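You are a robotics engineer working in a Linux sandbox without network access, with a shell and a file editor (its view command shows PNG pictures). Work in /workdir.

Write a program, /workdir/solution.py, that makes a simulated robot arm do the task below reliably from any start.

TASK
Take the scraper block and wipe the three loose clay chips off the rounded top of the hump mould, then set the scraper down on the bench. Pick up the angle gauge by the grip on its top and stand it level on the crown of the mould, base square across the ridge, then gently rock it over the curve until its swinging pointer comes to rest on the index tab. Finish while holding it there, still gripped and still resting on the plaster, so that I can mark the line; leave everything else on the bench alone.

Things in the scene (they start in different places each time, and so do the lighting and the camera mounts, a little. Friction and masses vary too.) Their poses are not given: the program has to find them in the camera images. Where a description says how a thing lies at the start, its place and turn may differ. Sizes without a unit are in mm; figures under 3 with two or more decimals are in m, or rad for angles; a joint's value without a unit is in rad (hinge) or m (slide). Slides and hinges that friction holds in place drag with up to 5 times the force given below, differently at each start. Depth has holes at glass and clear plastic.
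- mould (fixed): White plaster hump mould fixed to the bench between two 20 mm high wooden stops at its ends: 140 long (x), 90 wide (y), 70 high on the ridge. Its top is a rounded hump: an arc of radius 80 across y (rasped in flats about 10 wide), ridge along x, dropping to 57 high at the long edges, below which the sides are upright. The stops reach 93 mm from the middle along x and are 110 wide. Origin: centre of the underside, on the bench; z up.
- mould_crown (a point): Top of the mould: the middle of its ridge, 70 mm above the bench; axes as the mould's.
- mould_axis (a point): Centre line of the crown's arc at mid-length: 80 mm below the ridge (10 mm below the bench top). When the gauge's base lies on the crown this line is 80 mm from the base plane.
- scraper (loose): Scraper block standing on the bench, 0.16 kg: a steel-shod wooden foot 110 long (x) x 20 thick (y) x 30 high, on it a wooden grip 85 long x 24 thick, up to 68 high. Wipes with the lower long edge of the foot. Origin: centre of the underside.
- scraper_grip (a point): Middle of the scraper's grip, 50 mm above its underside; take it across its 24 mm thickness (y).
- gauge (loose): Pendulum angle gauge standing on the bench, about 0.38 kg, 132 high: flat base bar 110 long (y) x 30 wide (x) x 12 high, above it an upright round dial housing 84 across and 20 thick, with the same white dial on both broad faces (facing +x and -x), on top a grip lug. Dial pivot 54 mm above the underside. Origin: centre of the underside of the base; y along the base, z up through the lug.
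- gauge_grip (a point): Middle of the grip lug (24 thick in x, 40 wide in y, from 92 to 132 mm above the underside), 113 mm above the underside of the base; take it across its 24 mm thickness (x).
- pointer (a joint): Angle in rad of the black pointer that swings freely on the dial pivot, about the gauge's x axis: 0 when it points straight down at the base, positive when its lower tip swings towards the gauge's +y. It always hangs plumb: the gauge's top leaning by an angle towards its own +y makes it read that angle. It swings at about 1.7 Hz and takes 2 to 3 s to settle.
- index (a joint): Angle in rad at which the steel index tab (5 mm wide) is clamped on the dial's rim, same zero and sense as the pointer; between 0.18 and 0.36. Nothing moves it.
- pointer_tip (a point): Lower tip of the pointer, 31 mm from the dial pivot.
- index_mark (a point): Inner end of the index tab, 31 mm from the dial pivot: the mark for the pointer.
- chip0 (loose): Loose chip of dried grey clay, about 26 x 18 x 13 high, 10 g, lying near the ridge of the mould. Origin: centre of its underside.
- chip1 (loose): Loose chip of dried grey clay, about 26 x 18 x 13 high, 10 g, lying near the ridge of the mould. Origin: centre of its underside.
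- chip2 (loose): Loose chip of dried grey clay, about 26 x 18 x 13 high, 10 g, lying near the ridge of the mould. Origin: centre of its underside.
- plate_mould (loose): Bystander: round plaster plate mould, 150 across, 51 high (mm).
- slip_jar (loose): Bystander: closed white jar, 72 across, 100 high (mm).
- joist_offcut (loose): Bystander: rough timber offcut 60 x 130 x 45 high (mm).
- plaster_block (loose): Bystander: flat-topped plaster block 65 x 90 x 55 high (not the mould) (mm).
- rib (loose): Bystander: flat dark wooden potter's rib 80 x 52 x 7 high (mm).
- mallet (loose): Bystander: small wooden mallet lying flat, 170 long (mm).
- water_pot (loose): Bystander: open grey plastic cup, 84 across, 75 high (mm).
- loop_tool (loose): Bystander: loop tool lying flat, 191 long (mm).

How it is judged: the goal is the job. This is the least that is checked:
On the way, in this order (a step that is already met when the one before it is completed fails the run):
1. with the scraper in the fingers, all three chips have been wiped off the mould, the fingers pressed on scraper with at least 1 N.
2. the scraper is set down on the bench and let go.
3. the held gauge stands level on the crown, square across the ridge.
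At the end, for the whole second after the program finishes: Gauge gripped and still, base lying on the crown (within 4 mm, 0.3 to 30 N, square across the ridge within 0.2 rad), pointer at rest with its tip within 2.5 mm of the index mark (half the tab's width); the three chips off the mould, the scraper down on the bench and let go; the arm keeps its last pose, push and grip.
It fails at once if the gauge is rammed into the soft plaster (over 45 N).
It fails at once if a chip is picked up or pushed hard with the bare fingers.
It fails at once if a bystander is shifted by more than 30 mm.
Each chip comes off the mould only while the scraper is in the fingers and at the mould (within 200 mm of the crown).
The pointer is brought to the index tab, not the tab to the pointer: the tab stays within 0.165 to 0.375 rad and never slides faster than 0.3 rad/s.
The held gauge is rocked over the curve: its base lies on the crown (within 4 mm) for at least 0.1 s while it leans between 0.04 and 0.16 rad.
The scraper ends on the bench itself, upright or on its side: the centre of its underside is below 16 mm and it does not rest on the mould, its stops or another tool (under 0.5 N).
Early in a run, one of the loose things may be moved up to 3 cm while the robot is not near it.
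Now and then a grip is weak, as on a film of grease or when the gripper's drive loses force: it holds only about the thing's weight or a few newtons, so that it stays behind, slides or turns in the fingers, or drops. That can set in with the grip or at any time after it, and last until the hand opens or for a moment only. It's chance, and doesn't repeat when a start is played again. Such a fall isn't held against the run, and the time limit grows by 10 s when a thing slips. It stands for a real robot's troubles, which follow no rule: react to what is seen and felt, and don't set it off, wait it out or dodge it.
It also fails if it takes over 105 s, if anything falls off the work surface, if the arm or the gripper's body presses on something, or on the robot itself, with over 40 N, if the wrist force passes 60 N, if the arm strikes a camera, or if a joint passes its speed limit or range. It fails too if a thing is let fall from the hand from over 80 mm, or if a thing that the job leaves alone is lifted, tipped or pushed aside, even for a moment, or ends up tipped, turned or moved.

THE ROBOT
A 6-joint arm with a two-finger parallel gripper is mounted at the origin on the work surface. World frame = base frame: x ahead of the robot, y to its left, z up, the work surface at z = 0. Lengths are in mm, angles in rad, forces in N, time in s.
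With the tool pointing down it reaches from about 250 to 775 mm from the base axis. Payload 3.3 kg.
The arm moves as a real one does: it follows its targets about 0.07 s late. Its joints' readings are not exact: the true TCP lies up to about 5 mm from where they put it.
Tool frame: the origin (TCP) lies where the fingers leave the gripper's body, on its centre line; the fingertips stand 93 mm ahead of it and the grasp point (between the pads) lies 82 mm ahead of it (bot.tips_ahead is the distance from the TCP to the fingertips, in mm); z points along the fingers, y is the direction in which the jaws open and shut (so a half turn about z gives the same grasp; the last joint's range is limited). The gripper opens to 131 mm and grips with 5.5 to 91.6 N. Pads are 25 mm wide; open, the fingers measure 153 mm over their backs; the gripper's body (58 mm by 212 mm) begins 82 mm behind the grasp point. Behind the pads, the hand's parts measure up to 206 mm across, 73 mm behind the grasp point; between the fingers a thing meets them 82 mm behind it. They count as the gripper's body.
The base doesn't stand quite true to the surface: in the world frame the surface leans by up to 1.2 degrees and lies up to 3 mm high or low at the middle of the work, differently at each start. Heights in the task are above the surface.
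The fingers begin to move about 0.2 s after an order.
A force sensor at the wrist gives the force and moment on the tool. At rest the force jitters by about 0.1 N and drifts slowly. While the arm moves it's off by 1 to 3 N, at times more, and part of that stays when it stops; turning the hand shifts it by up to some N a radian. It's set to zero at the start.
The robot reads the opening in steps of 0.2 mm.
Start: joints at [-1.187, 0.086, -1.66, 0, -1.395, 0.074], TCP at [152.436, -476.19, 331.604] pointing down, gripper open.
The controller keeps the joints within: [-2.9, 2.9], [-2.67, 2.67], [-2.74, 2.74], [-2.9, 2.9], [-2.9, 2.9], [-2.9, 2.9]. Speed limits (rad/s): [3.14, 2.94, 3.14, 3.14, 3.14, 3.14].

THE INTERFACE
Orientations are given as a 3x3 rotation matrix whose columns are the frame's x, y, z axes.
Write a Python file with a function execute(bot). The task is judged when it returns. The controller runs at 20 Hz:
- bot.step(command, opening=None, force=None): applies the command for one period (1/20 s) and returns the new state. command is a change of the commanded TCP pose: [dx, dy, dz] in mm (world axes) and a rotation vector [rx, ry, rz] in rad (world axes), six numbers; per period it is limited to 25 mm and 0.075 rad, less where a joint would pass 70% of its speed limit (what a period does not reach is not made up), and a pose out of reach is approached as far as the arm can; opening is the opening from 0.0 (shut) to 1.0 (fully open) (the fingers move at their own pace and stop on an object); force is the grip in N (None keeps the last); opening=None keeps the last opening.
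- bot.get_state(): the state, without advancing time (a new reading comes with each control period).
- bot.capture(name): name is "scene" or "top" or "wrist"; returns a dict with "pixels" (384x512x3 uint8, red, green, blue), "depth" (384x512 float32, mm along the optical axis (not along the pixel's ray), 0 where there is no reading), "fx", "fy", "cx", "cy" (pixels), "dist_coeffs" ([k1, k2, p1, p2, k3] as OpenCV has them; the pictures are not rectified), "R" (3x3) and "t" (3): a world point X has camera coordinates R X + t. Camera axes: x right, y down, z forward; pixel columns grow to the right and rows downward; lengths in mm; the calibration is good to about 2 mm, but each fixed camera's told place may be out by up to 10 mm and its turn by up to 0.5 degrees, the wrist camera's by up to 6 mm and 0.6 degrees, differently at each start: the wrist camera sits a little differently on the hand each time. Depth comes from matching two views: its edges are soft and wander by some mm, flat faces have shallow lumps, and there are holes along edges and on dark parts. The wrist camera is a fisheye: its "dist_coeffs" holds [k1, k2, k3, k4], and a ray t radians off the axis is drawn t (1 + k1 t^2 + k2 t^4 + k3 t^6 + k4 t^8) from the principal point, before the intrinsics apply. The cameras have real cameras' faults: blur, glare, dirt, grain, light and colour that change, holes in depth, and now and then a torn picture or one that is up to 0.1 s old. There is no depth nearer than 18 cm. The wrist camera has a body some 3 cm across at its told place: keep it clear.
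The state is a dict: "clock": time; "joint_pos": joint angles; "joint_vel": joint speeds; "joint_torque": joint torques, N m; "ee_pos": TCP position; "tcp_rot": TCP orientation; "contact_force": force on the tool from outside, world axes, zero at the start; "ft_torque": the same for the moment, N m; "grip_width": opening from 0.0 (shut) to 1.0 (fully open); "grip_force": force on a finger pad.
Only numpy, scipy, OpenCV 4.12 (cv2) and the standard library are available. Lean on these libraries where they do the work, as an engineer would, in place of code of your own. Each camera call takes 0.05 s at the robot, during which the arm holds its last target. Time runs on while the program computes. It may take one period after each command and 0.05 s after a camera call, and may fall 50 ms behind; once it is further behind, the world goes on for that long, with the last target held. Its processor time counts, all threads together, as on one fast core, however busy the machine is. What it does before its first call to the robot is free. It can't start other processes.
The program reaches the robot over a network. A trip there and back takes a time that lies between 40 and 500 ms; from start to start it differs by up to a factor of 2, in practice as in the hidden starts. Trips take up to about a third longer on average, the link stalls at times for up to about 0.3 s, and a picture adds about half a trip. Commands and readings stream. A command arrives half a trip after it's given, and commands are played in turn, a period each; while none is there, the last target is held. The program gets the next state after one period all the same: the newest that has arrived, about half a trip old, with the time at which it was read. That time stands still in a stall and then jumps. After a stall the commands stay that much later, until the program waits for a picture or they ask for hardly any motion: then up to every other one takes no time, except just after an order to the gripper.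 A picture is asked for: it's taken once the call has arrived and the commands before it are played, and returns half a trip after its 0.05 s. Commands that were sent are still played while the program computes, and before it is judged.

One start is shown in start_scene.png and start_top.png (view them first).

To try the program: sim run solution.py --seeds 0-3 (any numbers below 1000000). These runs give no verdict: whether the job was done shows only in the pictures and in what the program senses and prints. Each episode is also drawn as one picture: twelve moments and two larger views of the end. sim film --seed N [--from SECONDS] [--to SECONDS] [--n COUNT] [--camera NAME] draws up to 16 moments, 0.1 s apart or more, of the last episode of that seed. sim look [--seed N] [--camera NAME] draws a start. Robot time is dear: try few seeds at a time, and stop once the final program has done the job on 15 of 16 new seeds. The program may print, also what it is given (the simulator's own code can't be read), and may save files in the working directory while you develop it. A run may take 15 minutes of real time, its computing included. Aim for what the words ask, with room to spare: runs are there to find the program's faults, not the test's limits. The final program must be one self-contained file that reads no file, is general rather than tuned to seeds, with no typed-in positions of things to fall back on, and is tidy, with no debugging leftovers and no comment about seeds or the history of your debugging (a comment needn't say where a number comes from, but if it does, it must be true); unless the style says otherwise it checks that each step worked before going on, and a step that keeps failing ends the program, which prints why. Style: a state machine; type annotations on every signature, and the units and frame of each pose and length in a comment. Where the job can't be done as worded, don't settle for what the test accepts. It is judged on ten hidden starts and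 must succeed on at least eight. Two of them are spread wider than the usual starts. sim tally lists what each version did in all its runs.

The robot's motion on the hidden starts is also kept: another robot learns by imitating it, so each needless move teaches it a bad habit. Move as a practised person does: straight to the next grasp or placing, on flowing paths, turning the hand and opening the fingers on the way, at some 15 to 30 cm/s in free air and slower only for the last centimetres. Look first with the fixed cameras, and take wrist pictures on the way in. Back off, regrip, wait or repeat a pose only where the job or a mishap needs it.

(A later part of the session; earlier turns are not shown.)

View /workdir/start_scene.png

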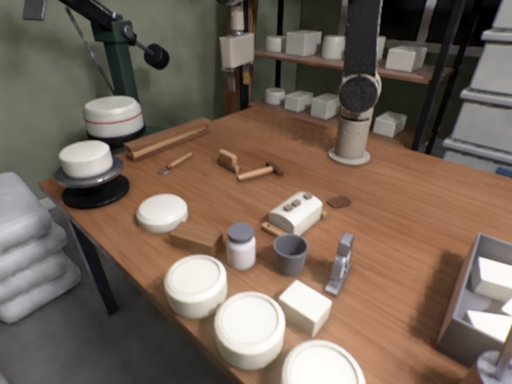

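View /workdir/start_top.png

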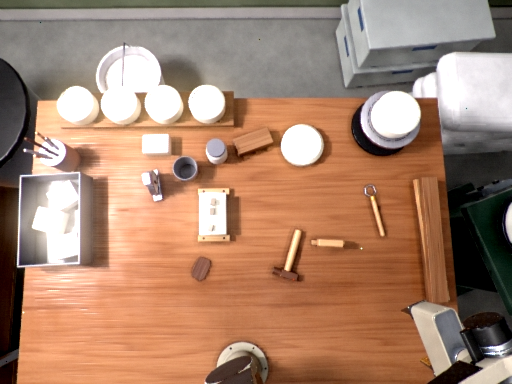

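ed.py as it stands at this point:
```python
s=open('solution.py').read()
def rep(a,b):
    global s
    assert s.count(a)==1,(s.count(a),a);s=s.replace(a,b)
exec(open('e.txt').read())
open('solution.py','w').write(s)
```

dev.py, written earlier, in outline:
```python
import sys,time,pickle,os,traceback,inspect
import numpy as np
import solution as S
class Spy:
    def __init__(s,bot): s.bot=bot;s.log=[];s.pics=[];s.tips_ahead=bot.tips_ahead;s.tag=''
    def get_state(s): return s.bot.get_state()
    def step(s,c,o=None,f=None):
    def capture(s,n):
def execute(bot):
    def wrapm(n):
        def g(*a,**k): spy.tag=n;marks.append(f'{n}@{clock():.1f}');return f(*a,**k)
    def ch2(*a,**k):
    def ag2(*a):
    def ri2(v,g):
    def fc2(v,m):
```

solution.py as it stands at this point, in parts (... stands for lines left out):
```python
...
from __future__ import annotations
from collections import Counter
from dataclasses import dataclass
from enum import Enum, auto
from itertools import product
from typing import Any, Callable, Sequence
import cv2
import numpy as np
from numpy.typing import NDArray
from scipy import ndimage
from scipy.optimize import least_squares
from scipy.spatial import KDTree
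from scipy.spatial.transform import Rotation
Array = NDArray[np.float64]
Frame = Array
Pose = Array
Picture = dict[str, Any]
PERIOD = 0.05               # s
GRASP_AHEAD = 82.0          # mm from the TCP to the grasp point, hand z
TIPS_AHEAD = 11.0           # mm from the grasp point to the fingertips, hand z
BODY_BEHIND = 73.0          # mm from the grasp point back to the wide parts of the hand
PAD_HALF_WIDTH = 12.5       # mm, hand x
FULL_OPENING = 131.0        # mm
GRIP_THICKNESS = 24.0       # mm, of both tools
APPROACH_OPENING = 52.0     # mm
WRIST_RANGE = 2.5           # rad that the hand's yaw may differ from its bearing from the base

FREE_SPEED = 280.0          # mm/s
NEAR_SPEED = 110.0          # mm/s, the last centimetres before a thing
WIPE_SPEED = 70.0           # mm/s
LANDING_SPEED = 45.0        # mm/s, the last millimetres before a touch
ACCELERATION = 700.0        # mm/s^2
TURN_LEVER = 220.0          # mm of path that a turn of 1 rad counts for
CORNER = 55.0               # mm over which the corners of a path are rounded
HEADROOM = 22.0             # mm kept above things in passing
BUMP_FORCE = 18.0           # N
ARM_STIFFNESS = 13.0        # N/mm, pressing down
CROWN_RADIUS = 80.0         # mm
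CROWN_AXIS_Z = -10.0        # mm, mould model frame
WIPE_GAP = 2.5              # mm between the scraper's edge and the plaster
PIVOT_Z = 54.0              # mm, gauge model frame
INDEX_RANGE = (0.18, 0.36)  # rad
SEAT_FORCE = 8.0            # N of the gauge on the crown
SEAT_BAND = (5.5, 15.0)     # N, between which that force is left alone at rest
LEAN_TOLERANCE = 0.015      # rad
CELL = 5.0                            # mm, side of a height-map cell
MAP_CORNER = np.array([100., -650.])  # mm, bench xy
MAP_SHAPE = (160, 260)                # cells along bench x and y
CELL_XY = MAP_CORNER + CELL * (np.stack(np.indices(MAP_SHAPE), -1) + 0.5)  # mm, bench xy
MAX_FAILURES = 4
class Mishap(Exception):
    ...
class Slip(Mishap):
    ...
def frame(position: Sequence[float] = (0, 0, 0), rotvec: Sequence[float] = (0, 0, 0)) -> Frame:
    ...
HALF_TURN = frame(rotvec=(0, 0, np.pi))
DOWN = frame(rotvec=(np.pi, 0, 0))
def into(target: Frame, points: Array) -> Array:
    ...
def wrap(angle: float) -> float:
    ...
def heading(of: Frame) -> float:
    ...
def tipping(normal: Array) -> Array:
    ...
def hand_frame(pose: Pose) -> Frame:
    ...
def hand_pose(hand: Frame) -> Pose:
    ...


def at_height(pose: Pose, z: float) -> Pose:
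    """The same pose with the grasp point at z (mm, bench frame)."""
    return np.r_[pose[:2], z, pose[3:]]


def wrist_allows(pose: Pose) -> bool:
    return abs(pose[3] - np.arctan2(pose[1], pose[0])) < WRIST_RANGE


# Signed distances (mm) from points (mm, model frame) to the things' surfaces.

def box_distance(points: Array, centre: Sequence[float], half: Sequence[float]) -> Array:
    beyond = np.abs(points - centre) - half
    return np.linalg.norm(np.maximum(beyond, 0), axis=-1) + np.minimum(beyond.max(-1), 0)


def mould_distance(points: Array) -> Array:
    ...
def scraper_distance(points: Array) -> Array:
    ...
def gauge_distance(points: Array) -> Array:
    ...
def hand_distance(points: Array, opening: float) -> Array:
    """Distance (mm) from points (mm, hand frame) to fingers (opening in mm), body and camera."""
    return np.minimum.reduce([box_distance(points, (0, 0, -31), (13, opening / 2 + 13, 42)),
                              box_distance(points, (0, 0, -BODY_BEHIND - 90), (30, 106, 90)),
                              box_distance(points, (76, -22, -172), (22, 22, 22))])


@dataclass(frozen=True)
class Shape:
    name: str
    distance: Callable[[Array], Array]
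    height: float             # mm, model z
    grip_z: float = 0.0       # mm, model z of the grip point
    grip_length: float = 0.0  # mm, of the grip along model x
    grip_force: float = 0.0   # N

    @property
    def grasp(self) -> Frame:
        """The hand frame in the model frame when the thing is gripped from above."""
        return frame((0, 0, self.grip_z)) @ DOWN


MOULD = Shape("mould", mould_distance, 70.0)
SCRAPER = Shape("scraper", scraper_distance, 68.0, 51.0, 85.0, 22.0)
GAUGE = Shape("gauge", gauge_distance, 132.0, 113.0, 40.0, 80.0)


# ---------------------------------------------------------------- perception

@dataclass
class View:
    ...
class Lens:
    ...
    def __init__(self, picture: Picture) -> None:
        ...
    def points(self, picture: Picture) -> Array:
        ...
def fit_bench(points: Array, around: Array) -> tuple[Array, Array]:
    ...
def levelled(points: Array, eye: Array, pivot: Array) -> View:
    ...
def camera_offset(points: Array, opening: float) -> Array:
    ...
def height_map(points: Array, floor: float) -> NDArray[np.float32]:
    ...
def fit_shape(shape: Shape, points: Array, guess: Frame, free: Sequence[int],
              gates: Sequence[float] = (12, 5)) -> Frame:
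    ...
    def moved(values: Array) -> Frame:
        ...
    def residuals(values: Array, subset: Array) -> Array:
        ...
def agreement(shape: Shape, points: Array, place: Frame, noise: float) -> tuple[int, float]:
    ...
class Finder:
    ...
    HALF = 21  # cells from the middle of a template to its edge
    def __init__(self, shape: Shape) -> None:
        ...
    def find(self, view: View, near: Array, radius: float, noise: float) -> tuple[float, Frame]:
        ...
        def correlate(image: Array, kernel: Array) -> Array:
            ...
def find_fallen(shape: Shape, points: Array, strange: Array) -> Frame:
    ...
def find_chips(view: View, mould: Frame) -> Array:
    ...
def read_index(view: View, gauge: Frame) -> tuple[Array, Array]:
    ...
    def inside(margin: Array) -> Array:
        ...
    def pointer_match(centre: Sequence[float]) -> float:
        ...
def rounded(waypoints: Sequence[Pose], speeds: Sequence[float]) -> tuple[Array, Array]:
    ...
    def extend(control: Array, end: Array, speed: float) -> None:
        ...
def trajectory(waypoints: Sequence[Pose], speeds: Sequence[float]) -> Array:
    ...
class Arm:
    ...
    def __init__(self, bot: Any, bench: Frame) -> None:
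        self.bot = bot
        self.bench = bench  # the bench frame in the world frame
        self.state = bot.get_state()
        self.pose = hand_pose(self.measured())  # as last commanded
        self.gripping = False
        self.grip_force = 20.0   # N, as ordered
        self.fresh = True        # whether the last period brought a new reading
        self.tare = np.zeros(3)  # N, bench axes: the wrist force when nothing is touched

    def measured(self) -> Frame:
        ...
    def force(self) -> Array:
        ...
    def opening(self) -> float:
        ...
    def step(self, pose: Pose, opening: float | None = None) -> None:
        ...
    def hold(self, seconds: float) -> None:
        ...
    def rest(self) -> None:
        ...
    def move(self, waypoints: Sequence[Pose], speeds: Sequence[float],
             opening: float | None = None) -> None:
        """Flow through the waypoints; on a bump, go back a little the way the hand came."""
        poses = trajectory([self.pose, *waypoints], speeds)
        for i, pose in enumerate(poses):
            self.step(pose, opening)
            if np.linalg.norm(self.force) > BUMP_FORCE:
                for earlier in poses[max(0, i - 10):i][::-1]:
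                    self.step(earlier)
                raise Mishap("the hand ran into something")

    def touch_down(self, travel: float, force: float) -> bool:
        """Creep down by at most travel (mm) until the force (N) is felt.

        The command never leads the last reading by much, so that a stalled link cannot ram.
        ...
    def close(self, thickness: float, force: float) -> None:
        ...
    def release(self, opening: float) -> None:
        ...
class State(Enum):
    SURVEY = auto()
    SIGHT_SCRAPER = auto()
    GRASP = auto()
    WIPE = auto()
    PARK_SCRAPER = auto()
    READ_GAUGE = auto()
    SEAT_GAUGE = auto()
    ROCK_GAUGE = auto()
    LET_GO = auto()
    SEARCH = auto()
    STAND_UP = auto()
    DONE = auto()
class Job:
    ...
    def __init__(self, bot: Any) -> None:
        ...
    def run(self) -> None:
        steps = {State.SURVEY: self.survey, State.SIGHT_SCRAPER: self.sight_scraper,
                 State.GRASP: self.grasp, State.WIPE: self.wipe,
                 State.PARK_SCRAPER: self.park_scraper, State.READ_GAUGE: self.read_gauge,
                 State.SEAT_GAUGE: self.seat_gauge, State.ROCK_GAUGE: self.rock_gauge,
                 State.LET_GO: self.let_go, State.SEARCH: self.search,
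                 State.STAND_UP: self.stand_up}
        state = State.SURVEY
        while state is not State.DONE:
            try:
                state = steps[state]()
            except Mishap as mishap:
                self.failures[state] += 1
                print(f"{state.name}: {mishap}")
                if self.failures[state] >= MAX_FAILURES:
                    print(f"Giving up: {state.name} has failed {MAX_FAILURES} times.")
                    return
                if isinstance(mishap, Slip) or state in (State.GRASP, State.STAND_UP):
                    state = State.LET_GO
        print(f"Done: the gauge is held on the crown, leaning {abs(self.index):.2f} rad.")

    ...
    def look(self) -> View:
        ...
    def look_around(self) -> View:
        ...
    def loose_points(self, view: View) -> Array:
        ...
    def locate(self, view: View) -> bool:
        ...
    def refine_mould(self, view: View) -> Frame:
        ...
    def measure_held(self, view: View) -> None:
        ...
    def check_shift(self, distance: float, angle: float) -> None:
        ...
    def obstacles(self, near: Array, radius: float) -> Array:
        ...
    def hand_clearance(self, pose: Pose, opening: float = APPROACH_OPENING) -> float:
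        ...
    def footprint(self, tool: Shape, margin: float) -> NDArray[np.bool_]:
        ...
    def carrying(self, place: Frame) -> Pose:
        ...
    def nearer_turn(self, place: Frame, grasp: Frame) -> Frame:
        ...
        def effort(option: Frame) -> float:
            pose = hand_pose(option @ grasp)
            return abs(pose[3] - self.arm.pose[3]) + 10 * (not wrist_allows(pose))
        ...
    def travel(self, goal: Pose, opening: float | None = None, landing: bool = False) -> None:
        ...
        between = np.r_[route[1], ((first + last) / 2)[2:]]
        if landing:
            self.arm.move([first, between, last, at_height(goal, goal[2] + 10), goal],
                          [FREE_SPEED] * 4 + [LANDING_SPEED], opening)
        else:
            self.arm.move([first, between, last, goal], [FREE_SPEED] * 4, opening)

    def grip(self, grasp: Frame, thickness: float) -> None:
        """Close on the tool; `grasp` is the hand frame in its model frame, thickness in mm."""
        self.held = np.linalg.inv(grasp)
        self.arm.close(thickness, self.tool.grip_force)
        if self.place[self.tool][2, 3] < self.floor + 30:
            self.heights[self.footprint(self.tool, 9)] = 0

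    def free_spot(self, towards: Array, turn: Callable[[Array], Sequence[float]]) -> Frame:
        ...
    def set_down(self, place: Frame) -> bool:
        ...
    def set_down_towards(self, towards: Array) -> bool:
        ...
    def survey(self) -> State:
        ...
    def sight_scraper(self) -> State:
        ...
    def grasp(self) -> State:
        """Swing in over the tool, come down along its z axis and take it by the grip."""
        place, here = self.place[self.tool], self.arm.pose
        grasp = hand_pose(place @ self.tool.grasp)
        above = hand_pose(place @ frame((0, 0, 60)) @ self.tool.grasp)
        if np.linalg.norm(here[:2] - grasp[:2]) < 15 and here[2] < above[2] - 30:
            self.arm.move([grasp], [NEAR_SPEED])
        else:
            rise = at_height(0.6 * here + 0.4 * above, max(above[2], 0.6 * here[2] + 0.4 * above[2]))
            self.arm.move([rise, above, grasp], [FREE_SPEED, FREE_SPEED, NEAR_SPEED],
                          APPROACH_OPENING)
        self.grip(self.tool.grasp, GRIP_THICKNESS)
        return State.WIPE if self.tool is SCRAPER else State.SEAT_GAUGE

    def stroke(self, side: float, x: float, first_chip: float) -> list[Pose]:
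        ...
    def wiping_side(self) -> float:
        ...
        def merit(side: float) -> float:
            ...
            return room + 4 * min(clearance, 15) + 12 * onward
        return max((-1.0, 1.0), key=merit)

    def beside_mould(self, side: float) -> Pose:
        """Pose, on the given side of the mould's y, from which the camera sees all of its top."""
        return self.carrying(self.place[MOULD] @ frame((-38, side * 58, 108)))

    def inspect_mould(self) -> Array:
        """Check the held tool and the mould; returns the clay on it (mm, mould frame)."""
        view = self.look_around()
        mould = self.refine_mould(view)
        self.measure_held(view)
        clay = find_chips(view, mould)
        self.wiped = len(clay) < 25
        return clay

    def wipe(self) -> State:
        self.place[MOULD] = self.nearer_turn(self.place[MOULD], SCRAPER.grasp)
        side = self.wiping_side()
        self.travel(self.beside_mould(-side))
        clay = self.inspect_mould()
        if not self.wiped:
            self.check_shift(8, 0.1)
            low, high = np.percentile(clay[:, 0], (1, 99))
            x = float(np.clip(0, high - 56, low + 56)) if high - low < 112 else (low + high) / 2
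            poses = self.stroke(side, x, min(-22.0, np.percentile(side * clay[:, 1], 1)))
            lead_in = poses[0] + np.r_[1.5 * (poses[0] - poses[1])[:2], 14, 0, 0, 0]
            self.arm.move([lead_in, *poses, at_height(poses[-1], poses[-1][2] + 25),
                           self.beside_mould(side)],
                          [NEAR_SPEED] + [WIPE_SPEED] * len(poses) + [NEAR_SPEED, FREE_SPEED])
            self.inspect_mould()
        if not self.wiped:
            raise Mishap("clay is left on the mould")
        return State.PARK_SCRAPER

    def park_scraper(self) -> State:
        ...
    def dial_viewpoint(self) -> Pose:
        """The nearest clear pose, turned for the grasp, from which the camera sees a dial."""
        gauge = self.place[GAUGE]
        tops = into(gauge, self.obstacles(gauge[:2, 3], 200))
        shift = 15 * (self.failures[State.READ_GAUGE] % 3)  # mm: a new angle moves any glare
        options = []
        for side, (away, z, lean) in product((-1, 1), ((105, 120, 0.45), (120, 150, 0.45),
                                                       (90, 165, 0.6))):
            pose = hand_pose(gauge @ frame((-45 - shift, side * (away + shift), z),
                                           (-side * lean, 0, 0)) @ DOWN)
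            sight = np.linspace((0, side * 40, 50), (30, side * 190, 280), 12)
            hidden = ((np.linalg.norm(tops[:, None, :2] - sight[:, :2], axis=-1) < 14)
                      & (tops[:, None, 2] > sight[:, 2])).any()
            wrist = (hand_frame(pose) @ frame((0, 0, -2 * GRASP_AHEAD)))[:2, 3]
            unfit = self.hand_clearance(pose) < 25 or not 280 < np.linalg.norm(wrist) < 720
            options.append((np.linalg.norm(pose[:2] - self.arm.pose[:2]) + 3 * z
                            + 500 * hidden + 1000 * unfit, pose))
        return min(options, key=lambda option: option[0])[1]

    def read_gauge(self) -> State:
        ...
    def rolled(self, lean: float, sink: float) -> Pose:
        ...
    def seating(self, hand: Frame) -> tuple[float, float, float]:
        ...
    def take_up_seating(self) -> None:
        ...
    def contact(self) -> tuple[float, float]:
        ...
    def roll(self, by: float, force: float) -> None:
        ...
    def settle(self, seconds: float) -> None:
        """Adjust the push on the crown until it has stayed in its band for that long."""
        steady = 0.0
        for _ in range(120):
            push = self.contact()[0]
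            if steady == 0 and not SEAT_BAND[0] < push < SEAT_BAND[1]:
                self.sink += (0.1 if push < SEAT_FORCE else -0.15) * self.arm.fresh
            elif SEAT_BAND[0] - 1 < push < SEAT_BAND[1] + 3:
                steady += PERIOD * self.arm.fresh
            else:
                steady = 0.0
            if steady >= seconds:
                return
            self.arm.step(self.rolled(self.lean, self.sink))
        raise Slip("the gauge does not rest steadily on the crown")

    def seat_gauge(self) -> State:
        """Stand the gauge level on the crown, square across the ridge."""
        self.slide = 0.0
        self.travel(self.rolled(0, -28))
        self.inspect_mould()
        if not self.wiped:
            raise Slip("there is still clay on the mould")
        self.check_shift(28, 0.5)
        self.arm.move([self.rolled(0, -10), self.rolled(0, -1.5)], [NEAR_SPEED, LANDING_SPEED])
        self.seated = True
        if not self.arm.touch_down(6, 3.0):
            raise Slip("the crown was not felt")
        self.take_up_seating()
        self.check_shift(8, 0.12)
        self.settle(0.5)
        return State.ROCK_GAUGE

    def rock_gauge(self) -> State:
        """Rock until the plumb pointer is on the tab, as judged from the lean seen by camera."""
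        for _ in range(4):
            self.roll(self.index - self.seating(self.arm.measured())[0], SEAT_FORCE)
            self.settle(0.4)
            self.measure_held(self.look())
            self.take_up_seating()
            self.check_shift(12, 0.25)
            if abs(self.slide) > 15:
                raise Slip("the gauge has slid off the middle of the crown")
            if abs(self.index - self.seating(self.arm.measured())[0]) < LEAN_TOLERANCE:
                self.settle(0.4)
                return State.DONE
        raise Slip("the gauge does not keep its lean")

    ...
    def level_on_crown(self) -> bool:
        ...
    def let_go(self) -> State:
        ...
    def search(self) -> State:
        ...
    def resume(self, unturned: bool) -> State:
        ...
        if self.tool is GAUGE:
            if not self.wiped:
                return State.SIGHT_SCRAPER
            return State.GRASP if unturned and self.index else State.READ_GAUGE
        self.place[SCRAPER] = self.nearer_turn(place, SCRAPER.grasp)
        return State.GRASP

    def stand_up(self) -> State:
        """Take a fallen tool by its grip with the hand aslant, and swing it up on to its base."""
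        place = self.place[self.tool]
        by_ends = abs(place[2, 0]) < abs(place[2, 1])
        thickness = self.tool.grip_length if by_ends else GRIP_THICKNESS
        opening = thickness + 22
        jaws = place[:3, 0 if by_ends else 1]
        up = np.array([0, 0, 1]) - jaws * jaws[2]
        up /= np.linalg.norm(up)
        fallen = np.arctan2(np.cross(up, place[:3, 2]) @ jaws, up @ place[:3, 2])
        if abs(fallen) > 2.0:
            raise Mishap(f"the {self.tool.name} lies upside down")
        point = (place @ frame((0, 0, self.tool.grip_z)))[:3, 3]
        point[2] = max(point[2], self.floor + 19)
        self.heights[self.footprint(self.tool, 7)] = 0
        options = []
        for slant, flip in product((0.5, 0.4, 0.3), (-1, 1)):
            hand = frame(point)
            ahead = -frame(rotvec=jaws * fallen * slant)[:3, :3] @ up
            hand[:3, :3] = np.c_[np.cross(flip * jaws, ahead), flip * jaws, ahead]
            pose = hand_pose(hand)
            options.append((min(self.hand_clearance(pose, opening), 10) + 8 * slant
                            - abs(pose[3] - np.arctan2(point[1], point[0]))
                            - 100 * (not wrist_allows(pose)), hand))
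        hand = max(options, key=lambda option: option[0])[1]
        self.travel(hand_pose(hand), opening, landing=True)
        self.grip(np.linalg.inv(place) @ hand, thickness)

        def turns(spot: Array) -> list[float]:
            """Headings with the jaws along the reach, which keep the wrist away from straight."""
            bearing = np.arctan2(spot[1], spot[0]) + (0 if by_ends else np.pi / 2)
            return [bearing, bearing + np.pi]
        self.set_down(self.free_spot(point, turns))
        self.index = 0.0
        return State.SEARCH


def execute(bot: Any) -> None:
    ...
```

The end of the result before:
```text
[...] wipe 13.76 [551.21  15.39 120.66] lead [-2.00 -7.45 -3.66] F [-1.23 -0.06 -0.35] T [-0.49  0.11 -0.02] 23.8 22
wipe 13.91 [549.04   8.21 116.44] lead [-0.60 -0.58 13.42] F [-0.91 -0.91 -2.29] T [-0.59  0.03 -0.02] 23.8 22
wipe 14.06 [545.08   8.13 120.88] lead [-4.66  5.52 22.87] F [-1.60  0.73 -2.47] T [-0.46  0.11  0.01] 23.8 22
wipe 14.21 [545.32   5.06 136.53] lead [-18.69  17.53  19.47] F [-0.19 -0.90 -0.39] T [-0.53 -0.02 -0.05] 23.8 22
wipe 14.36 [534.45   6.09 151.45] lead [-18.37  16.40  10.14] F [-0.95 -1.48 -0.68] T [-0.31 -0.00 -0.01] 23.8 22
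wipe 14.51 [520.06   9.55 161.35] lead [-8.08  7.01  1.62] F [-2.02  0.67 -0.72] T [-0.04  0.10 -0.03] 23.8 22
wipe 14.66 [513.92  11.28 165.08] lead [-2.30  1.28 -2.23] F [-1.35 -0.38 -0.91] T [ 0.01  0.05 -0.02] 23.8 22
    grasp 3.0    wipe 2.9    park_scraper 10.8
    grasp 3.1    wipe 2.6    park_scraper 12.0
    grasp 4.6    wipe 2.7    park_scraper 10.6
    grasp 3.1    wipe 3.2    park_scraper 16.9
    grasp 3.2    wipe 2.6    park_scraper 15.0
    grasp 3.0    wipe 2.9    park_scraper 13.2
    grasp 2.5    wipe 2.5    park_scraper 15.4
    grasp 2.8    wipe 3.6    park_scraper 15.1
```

```bash
cd /workdir; cat > ex3.py <<'E'
import sys;sys.path.insert(0,'/workdir')
import numpy as np,solution as S
def execute(bot):
    j=S.Job(bot);j.survey();j.read_gauge();object.__setattr__(S.GAUGE,'grip_force',14.0);j.grasp();a=j.arm;a.hold(.3);a.rest();o=[]
    for i in range(45):
        a.step(S.at_height(a.pose,a.pose[2]-.2));o.append(f"{a.force[2]:.0f}")
        if a.force[2]>38:break
    print(' '.join(o),'grip',a.state['grip_force'],'lead',a.measured()[2,3]-a.pose[2])
E
sim run ex3.py --seeds 1,8,9 | grep -v drawn
```

```text
seed 1: stopped at 5.26 s: the program stopped with an error, or used up its computing time (5.26 s, 0.2 s of it while the program computed)
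  peaks (forces smoothed over 0.04 s; joint_speed as a share of its limit): {'wrist_N': 1.66, 'joint_speed': 0.3}
  printed:
    Traceback (most recent call last):
      File "/workdir/ex3.py", line 4, in execute
        j=S.Job(bot);j.survey();j.read_gauge();object.__setattr__(S.GAUGE,'grip_force',14.0);j.grasp();a=j.arm;a.hold(.3);a.rest();o=[]
                                                                                             ~~~~~~~^^
      File "/workdir/solution.py", line 883, in grasp
        place, here = self.place[self.tool], self.arm.pose
                      ~~~~~~~~~~^^^^^^^^^^^
    KeyError: Shape(name='gauge', distance=<function gauge_distance at 0x7f32e6c27920>, height=132.0, grip_z=113.0, grip_length=40.0, grip_force=14.0)
seed 8: stopped at 5.54 s: the program stopped with an error, or used up its computing time (5.54 s, 0.2 s of it while the program computed)
  peaks (forces smoothed over 0.04 s; joint_speed as a share of its limit): {'wrist_N': 1.75, 'joint_speed': 0.35}
  printed:
    Traceback (most recent call last):
      File "/workdir/ex3.py", line 4, in execute
        j=S.Job(bot);j.survey();j.read_gauge();object.__setattr__(S.GAUGE,'grip_force',14.0);j.grasp();a=j.arm;a.hold(.3);a.rest();o=[]
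                                                                                             ~~~~~~~^^
      File "/workdir/solution.py", line 883, in grasp
        place, here = self.place[self.tool], self.arm.pose
                      ~~~~~~~~~~^^^^^^^^^^^
    KeyError: Shape(name='gauge', distance=<function gauge_distance at 0x7faf2c227920>, height=132.0, grip_z=113.0, grip_length=40.0, grip_force=14.0)
seed 9: stopped at 5.69 s: the program stopped with an error, or used up its computing time (5.69 s, 0.22 s of it while the program computed)
  peaks (forces smoothed over 0.04 s; joint_speed as a share of its limit): {'wrist_N': 1.5, 'joint_speed': 0.2}
  printed:
    Traceback (most recent call last):
      File "/workdir/ex3.py", line 4, in execute
        j=S.Job(bot);j.survey();j.read_gauge();object.__setattr__(S.GAUGE,'grip_force',14.0);j.grasp();a=j.arm;a.hold(.3);a.rest();o=[]
                                                                                             ~~~~~~~^^
      File "/workdir/solution.py", line 883, in grasp
        place, here = self.place[self.tool], self.arm.pose
                      ~~~~~~~~~~^^^^^^^^^^^
    KeyError: Shape(name='gauge', distance=<function gauge_distance at 0x7fc905747920>, height=132.0, grip_z=113.0, grip_length=40.0, grip_force=14.0)
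3 run
```

```bash
cd /workdir; sed -i "s/j=S.Job(bot);j.survey();j.read_gauge();object.__setattr__(S.GAUGE,'grip_force',14.0);/object.__setattr__(S.GAUGE,'grip_force',14.0);j=S.Job(bot);j.survey();j.read_gauge();/" ex3.py; sim run ex3.py --seeds 1,8,9 | grep -v drawn; wc -l solution.py
```

```text
seed 1: ran (11.16 s, 0.28 s of it while the program computed)
  peaks (forces smoothed over 0.04 s; joint_speed as a share of its limit): {'wrist_N': 30.03, 'joint_speed': 0.43}
  printed:
    -0 0 0 0 0 1 1 1 1 6 8 9 10 11 12 13 14 15 16 17 18 19 20 21 22 23 24 25 26 27 28 28 28 28 28 28 28 28 28 29 29 28 30 29 31 grip 14.094803184270859 lead 7.395234906321448
seed 8: ran (11.42 s, 0.27 s of it while the program computed)
  peaks (forces smoothed over 0.04 s; joint_speed as a share of its limit): {'wrist_N': 29.06, 'joint_speed': 0.37}
  printed:
    -0 -0 -0 0 2 2 2 2 2 1 1 3 8 9 9 9 11 14 14 15 14 19 19 19 19 22 24 24 24 25 28 29 29 29 27 26 26 26 27 27 27 27 27 27 26 grip 14.03316155076027 lead 7.019662207323293
seed 9: ran (11.56 s, 0.27 s of it while the program computed)
  peaks (forces smoothed over 0.04 s; joint_speed as a share of its limit): {'wrist_N': 31.13, 'joint_speed': 0.27}
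  printed:
    0 0 -0 -0 0 0 0 0 0 0 0 1 1 1 1 1 2 2 3 3 2 3 7 8 8 9 11 13 13 14 17 18 19 20 21 23 25 25 25 27 28 29 30 32 31 grip 14.004041254520416 lead 7.360651908480307
3 run
1188 solution.py
```

```bash
cd /workdir; cat > e.txt <<'E'
rep("    grip_force: float = 0.0   # N\n","")
rep("68.0, 51.0, 85.0, 22.0)","68.0, 51.0, 85.0)");rep("132.0, 113.0, 40.0, 80.0)","132.0, 113.0, 40.0)")
rep("WRIST_RANGE = ","LIGHT_GRIP = 14.0           # N: a tool that lands early slides in the fingers and is not rammed\nFIRM_GRIP = 80.0            # N, where the tool must not turn in the fingers\nWRIST_RANGE = ")
rep("self.grip_force = 20.0   # N, as ordered","self.grip_force = LIGHT_GRIP  # N, as ordered")
rep('''    def grip(self, grasp: Frame, thickness: float) -> None:
        """Close on the tool; `grasp` is the hand frame in its model frame, thickness in mm."""''','''    def grip(self, grasp: Frame, thickness: float, force: float) -> None:
        """Close with a force (N) on a thickness (mm); `grasp` is the hand in the model frame."""''')
rep("self.arm.close(thickness, self.tool.grip_force)","self.arm.close(thickness, force)")
rep("self.grip(self.tool.grasp, GRIP_THICKNESS)","self.grip(self.tool.grasp, GRIP_THICKNESS, LIGHT_GRIP)")
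rep("@ hand, thickness)","@ hand, thickness, FIRM_GRIP)")
rep('''        self.take_up_seating()
        self.check_shift(8, 0.12)
''','''        self.take_up_seating()
        self.check_shift(8, 0.12)
        self.arm.grip_force = FIRM_GRIP
''')
rep('''                self.sink += (0.1 if push < SEAT_FORCE else -0.15) * self.arm.fresh
''','''                self.sink += min(0.1, 0.2 * (SEAT_FORCE - push) / ARM_STIFFNESS
                                 + 0.06 * (push < SEAT_FORCE)) * self.arm.fresh
''')
rep('''            if steady >= seconds:
                return
''','''            if steady >= seconds:
                if self.arm.state["grip_force"] < 0.6 * LIGHT_GRIP:
                    raise Slip("the grip is weak")
                return
''')
rep('''        """Flow through the waypoints; on a bump, go back a little the way the hand came."""
''','''        """Flow through the waypoints, setting the fingers' opening (mm) once well under way.

        On a bump the hand goes back a little the way it came.
        """
''')
rep("            self.step(pose, opening)\n            if np.linalg","            self.step(pose, opening if i >= 0.4 * (len(poses) - 1) else None)\n            if np.linalg")
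rep('''            self.inspect_mould()
        if not self.wiped:
            raise Mishap("clay is left''','''            self.expect_chips(side)
            self.inspect_mould()
        if not self.wiped:
            raise Mishap("clay is left''')
rep('''    def inspect_mould(self)''','''    def expect_chips(self, side: float) -> None:
        """Count the bench on one side of the mould's y as strewn, until it is seen to be clear."""
        local = into(self.place[MOULD], np.dstack([CELL_XY, self.heights]))[..., :2]
        strewn = box_distance(local, (0, side * 90), (80, 45)) < 0
        self.heights[strewn] = self.heights[strewn].clip(13)

    def inspect_mould(self)''')
rep("((105, 120, 0.45), (120, 150, 0.45),\n                                                       (90, 165, 0.6))","((115, 118, 0.5), (125, 150, 0.5),\n                                                       (90, 170, 0.6))")
E
python3 ed.py; grep -n "def \|^class " solution.py | awk -F'[ (:]+' '{print $3}' | sort | uniq -d
cat > hookA.py <<'E'
import sys;sys.path.insert(0,'/workdir')
import dev,numpy as np,solution as S
def HOOK(job,spy):
    def topple(name,ang):
        f=getattr(job,name);done=[]
        def g():
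            if not done:
                done.append(1);a=job.arm;a.grip_force=60
                spot=job.free_spot(a.pose,lambda s:[S.heading(S.hand_frame(a.pose)@job.held)])
                job.travel(job.carrying(spot@S.frame((0,0,22),(ang,0,0))));a.hold(.2)
                a.gripping=False
                for _ in range(14): a.step(a.pose,125)
                a.move([S.at_height(np.r_[a.pose[:4],0,0],a.pose[2]+90)],[200]);a.step(a.pose,0);a.hold(.5)
                raise S.Slip('staged drop')
            return f()
        setattr(job,name,g)
    topple('wipe',.75);topple('seat_gauge',.55)
    r=job.roll;n=[]
    def roll(*a):
        r(*a);n.append(1)
        if len(n)==1: job.settle(.2);raise S.Slip('staged slip on the crown')
    job.roll=roll
dev.HOOK=HOOK
execute=dev.execute
E
sim run hookA.py --seeds 8,11 | grep -v "held\|drawn"
```

```text
__init__
grasp
seed 8: stopped at 48.31 s: the force at the wrist passed 60 N (48.31 s, 1.15 s of it while the program computed)
  peaks (forces smoothed over 0.04 s; joint_speed as a share of its limit): {'wrist_N': 60.55, 'joint_speed': 0.73}
  printed:
    WIPE: staged drop
    SEAT_GAUGE: staged drop
seed 11: ran (81.1 s, 1.57 s of it while the program computed)
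  peaks (forces smoothed over 0.04 s; joint_speed as a share of its limit): {'wrist_N': 15.2, 'joint_speed': 0.5}
  printed:
    WIPE: staged drop
    SEAT_GAUGE: staged drop
    ROCK_GAUGE: staged slip on the crown
    survey@0.0 sight_scraper@0.6 grasp@5.9 let_go@12.3 search@12.9 stand_up@14.9 search@20.7 grasp@22.9 wipe@25.4 park_scraper@31.8 read_gauge@34.9 grasp@37.1 let_go@43.1 search@43.8 stand_up@45.6 search@53.5 read_gauge@56.1 grasp@58.8 seat_gauge@60.7 rock_gauge@66.2 let_go@68.7 grasp@72.7 seat_gauge@73.3 rock_gauge@76.1 end 79.7
    chips 696 [-59. -14.  77.] [58. 19. 84.]
    index -0.290 ev 10.3 other 0.3 agree (3488, 0.96) eye [ 26. 220. 262.]
    index -0.305 ev 14.4 other 0.1 agree (3602, 0.97) eye [ 37. 219. 257.]
    touch -0.56 push 3 3 8 11 11 11 11 11 11 11 11 17 16 15 14 13 13 13 12 11 11 11 13 12 12 11 11 12 12 11 12 11 11 10 10 10 10 10 5 3 -1 0 0 0 -0 -0 -0 0 -0 -1 1 0 1 2 1 2 2 2 4 4 9 11 11 11 11 11 11 11 11 21 18 16 15 14 13 13 13 12 12 12 12 12 12 12 12 11 12 12 11 11 11 11 10 10 10 11 11 10 11 max gap 1.82
    force [ 1.14  2.08 10.34] offset [-4.23  1.8   0.59] data/run_2759363_32023.pkl
2 run
```

```bash
cd /workdir; sim film --seed 8 --from 39 --to 48.3 --n 12 --camera scene;  sim film --seed 8 --from 39 --to 48.3 --n 12 --camera top; ls -t data | head -3; ls -t pics | head
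```

```text
picture: /workdir/pics/part_1_8.png
picture: /workdir/pics/part_2_8.png
run_2759363_32023.pkl
run_2736752_22419.pkl
run_2736153_21960.pkl
part_2_8.png
part_1_8.png
film_39_11.png
film_39_8.png
film_37_9.png
film_37_8.png
film_37_1.png
film_34_9.png
film_34_8.png
film_34_1.png
```

View /workdir/pics/part_1_8.png

View /workdir/pics/part_2_8.png

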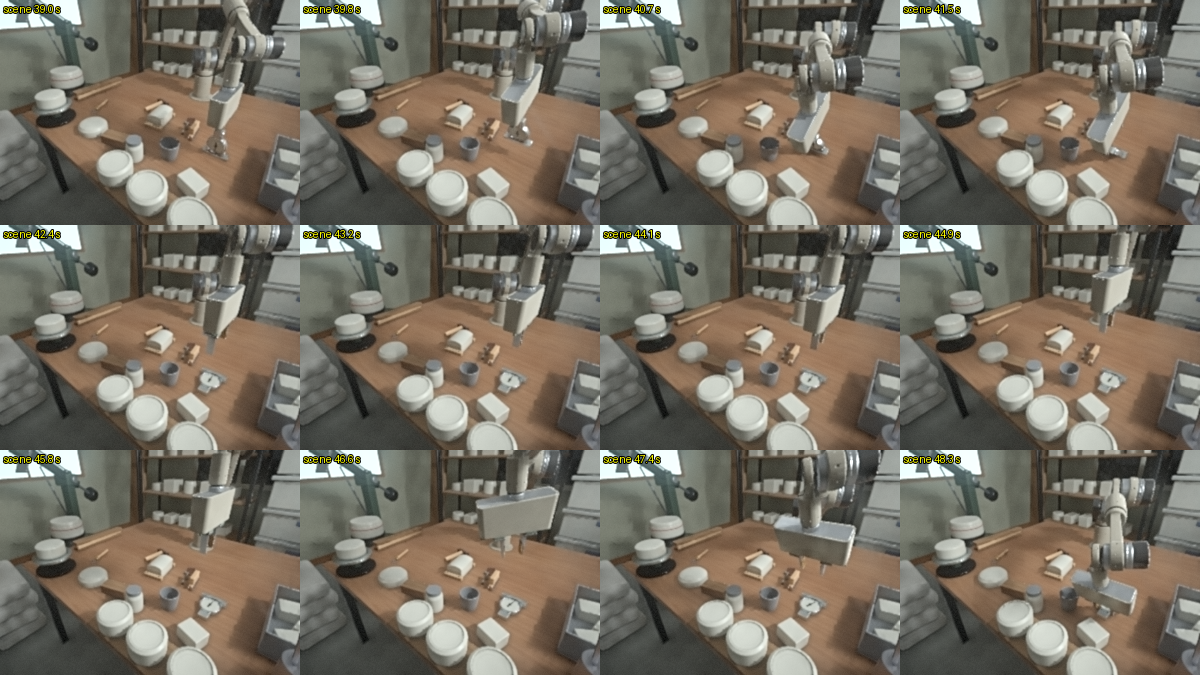

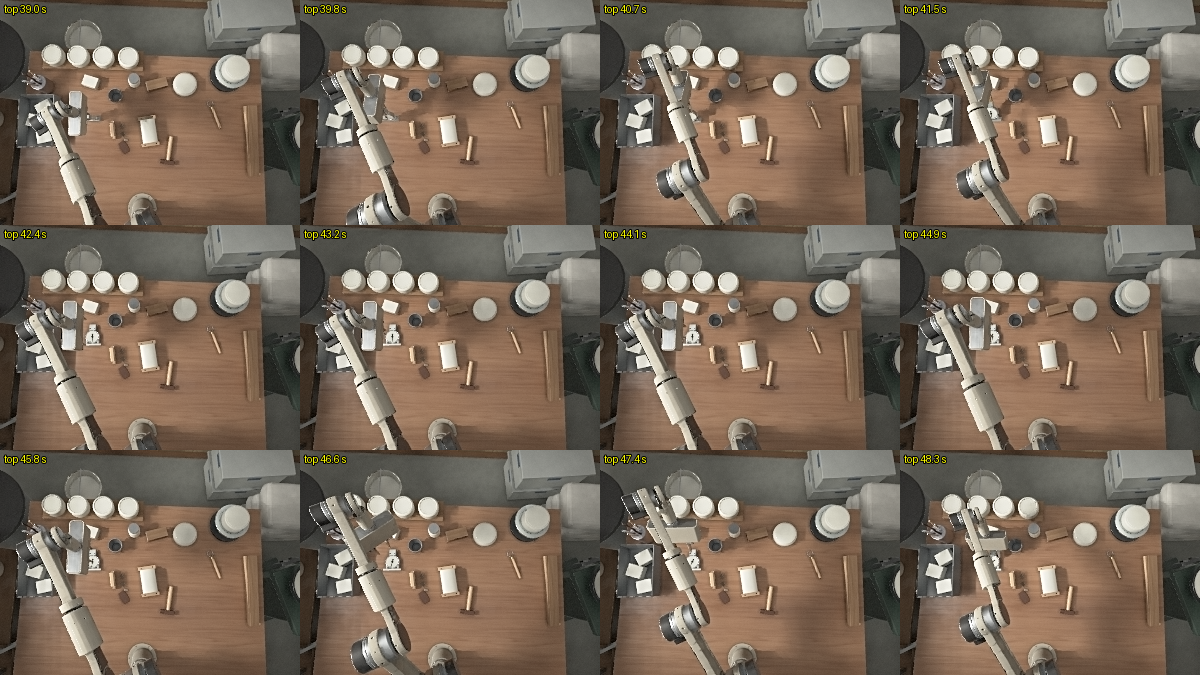

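```bash
cd /workdir; cat > e.txt <<'E'
def between(a,b,new):
    global s
    i=s.index(a);j=s.index(b,i);s=s[:i]+new+s[j:]
between("def wrist_allows(","# Signed distances",'''def reachable(pose: Pose) -> bool:
    """Whether the arm can take a pose without stretching, straightening or winding up its wrist."""
    ahead = hand_frame(pose)[:3, 2]
    wrist = pose[:3] - WRIST_BEHIND * ahead - (0, 0, SHOULDER_Z)
    out, span = np.hypot(*wrist[:2]), np.linalg.norm(wrist)
    if out < 200 or span > UPPER_ARM + FOREARM - 40:
        return False
    droop = (np.arccos((FOREARM ** 2 + span ** 2 - UPPER_ARM ** 2) / (2 * FOREARM * span))
             - np.arcsin(wrist[2] / span))
    bend = -np.sin(droop) * (ahead[:2] @ wrist[:2]) / out - np.cos(droop) * ahead[2]
    winding = abs(pose[3] - np.arctan2(pose[1], pose[0])) + 0.5 * np.linalg.norm(pose[4:])
    return bool(bend > 0.22 and winding < WRIST_RANGE)


''')
s=s.replace("wrist_allows(","reachable(")
rep("WRIST_RANGE = 2.5           # rad that the hand's yaw may differ from its bearing from the base\n","""WRIST_RANGE = 2.6           # rad that the hand's yaw may differ from its bearing from the base
WRIST_BEHIND = 337.0        # mm from the grasp point back to the wrist's centre, hand z
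SHOULDER_Z = 279.0          # mm, world frame
UPPER_ARM = 392.0           # mm
FOREARM = 472.0             # mm
""")
rep('''            wrist = (hand_frame(pose) @ frame((0, 0, -2 * GRASP_AHEAD)))[:2, 3]
            unfit = self.hand_clearance(pose) < 25 or not 280 < np.linalg.norm(wrist) < 720
''','''            unfit = self.hand_clearance(pose) < 25 or not reachable(pose)
''')
rep('''                raise Mishap("the hand ran into something")
''','''                raise Mishap("the hand ran into something")
            if np.linalg.norm(sent[:i + 2, :3] - self.measured()[:3, 3], axis=1).min() > 15:
                self.hold(0.5)
                self.pose = hand_pose(self.measured())
                raise Mishap("the arm has not followed its path")
''')
rep('''        poses = trajectory([self.pose, *waypoints], speeds)
''','''        poses = trajectory([self.pose, *waypoints], speeds)
        sent = np.vstack([hand_pose(self.measured()), poses])
''')
between("    def stand_up(","def execute(",'''    def slanted_grasp(self, by_ends: bool, opening: float) -> Frame:
        """Hand frame (bench frame) on a fallen tool's grip, leaning part of the way it has fallen.

        The jaws, opened by `opening` (mm), lie along the model's x if by_ends, else along its y.
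        """
        place = self.place[self.tool]
        jaws = place[:3, 0 if by_ends else 1]
        up = np.array([0, 0, 1]) - jaws * jaws[2]
        up /= np.linalg.norm(up)
        fallen = np.arctan2(np.cross(up, place[:3, 2]) @ jaws, up @ place[:3, 2])
        point = (place @ frame((0, 0, self.tool.grip_z)))[:3, 3]
        point[2] = max(point[2], self.floor + 20)
        options = []
        for share, flip in product((0.5, 0.4, 0.3, 0.22), (-1, 1)):
            hand = frame(point)
            ahead = -frame(rotvec=jaws * fallen * share)[:3, :3] @ up
            hand[:3, :3] = np.c_[np.cross(flip * jaws, ahead), flip * jaws, ahead]
            pose = hand_pose(hand)
            clearance = self.hand_clearance(pose, opening)
            if abs(fallen) < 2 and clearance > -3 and reachable(pose) and reachable(
                    at_height(pose, pose[2] + 100)):
                winding = abs(pose[3] - np.arctan2(point[1], point[0]))
                options.append((min(clearance, 10) + 8 * share - winding, hand))
        if not options:
            raise Mishap(f"the {self.tool.name} cannot be gripped as it lies")
        return max(options, key=lambda option: option[0])[1]

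    def stand_up(self) -> State:
        """Take a fallen tool by its grip with the hand aslant, and swing it up on to its base."""
        place = self.place[self.tool]
        by_ends = abs(place[2, 0]) < abs(place[2, 1])
        thickness = self.tool.grip_length if by_ends else GRIP_THICKNESS
        self.heights[self.footprint(self.tool, 8)] = 0
        grasp = np.linalg.inv(place) @ self.slanted_grasp(by_ends, thickness + 22)
        pose = hand_pose(place @ grasp)
        self.travel(at_height(pose, pose[2] + 60), thickness + 22)
        view = self.look()
        self.arm.rest()
        place = self.place[self.tool] = fit_shape(self.tool, self.loose_points(view), place,
                                                  (0, 1, 2), (8, 3))
        pose = hand_pose(place @ grasp)
        self.arm.move([at_height(pose, pose[2] + 15), pose], [NEAR_SPEED, LANDING_SPEED])
        self.grip(grasp, thickness, FIRM_GRIP)

        def turns(spot: Array) -> list[float]:
            """Headings with the jaws along the reach, so that the hand leans sideways."""
            bearing = np.arctan2(spot[1], spot[0]) + (0 if by_ends else np.pi / 2)
            return [bearing, bearing + np.pi]
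        self.set_down(self.free_spot(pose, turns))
        self.index = 0.0
        return State.SEARCH


''')
E
python3 ed.py; cat > hookB.py <<'E'
import sys;sys.path.insert(0,'/workdir')
import hookA,dev
execute=dev.execute
E
sed -i 's/    job.roll=roll/    pass/' hookA.py; sim run hookA.py --seeds 8,9,14,15 | grep -v "held\|drawn\|touch"
```

```text
seed 8: ran (48.5 s, 1.17 s of it while the program computed)
  peaks (forces smoothed over 0.04 s; joint_speed as a share of its limit): {'wrist_N': 7.75, 'joint_speed': 0.61}
  printed:
    /workdir/solution.py:494: RuntimeWarning: invalid value encountered in divide
      bend = np.linalg.norm(np.diff(legs / length[:, None], axis=0), axis=1) / length[1:]
    WIPE: staged drop
    SEAT_GAUGE: staged drop
    STAND_UP: the gauge cannot be gripped as it lies
    Traceback (most recent call last):
      File "/workdir/dev.py", line 44, in execute
        try: job.run()
             ~~~~~~~^^
      File "/workdir/solution.py", line 671, in run
        state = steps[state]()
      File "/workdir/dev.py", line 17, in g
        def g(*a,**k): spy.tag=n;marks.append(f'{n}@{clock():.1f}');return f(*a,**k)
                                                                           ~^^^^^^^^
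      File "/workdir/solution.py", line 1150, in search
        self.travel(np.r_[here[:2], max(here[2], last[2, 3] + self.tool.height + 50),
        ~~~~~~~~~~~^^^^^^^^^^^^^^^^^^^^^^^^^^^^^^^^^^^^^^^^^^^^^^^^^^^^^^^^^^^^^^^^^^
      File "/workdir/solution.py", line 820, in travel
        self.arm.move([first, between, last, goal], [FREE_SPEED] * 4, opening)
        ~~~~~~~~~~~~~^^^^^^^^^^^^^^^^^^^^^^^^^^^^^^^^^^^^^^^^^^^^^^^^^^^^^^^^^
      File "/workdir/solution.py", line 568, in move
        poses = trajectory([self.pose, *waypoints], speeds)
      File "/workdir/solution.py", line 502, in trajectory
        ticks = np.linspace(0, times[-1], int(times[-1] / PERIOD) + 2)[1:]
                                          ~~~^^^^^^^^^^^^^^^^^^^^
    ValueError: cannot convert float NaN to integer
    survey@0.0 sight_scraper@0.6 grasp@3.8 let_go@9.4 search@10.1 stand_up@12.0 search@21.4 grasp@24.3 wipe@26.8 park_scraper@33.2 read_gauge@36.0 grasp@38.6 let_go@44.6 search@45.2 stand_up@47.0 let_go@47.0 search@47.1 end 47.1
    chips 733 [-50. -13.  76.] [51.  8. 84.]
    index 0.220 ev 8.7 other 0.7 agree (3703, 0.97) eye [ 25. 213. 258.]
    force [-0.09 -0.21  0.05] offset [-1.48 -2.22 -2.87] data/run_2771635_3034.pkl
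seed 9: ran (51.43 s, 2.08 s of it while the program computed)
  peaks (forces smoothed over 0.04 s; joint_speed as a share of its limit): {'wrist_N': 7.66, 'joint_speed': 0.63}
  printed:
    WIPE: staged drop
    SEAT_GAUGE: staged drop
    SEARCH: the gauge cannot be found
    SEARCH: the gauge cannot be found
    SEARCH: the gauge cannot be found
    SEARCH: the gauge cannot be found
    Giving up: SEARCH has failed 4 times.
    survey@0.0 sight_scraper@0.6 grasp@4.4 let_go@10.2 search@10.8 stand_up@12.7 search@20.0 grasp@22.0 wipe@24.5 park_scraper@31.4 read_gauge@34.2 grasp@36.2 let_go@42.4 search@43.1 search@45.1 search@46.7 search@48.5 end 50.1
    chips 658 [-50. -13.  76.] [51. 20. 84.]
    index -0.355 ev 8.8 other -0.0 agree (2908, 0.97) eye [  45. -187.  309.]
    force [0. 0. 0.] offset [ 0.41  2.23 -2.18] data/run_2772057_3036.pkl
seed 14: ran (52.87 s, 1.71 s of it while the program computed)
  peaks (forces smoothed over 0.04 s; joint_speed as a share of its limit): {'wrist_N': 11.96, 'joint_speed': 0.45}
  printed:
    WIPE: staged drop
    SEAT_GAUGE: staged drop
    STAND_UP: the gauge cannot be gripped as it lies
    STAND_UP: the gauge cannot be gripped as it lies
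    STAND_UP: the gauge cannot be gripped as it lies
    STAND_UP: the gauge cannot be gripped as it lies
    Giving up: STAND_UP has failed 4 times.
    survey@0.0 sight_scraper@0.7 grasp@4.3 let_go@10.1 search@10.8 stand_up@13.0 search@22.5 grasp@25.4 wipe@28.0 park_scraper@34.4 read_gauge@37.3 grasp@39.7 let_go@46.4 search@47.1 stand_up@48.7 let_go@48.7 search@48.7 stand_up@49.7 let_go@49.7 search@49.8 stand_up@50.2 let_go@50.3 search@50.4 stand_up@51.4 end 51.4
    chips 724 [-51. -11.  78.] [57. 12. 84.]
    index 0.210 ev 9.4 other 0.3 agree (3789, 0.98) eye [  30. -164.  279.]
    force [0. 0. 0.] offset [-2.1   0.95 -1.47] data/run_2771909_3039.pkl
seed 15: ran (13.72 s, 0.37 s of it while the program computed)
  peaks (forces smoothed over 0.04 s; joint_speed as a share of its limit): {'wrist_N': 32.16, 'joint_speed': 0.39}
  printed:
    WIPE: the hand ran into something
    WIPE: the hand ran into something
    WIPE: the hand ran into something
    WIPE: the scraper does not show in the fingers
    Giving up: WIPE has failed 4 times.
    survey@0.0 sight_scraper@0.6 grasp@5.7 wipe@9.7 wipe@9.8 wipe@9.8 end 12.4
    force [0. 0. 0.] offset [ 0.31 -5.79 -3.51] data/run_2769393_3037.pkl
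4 run
```

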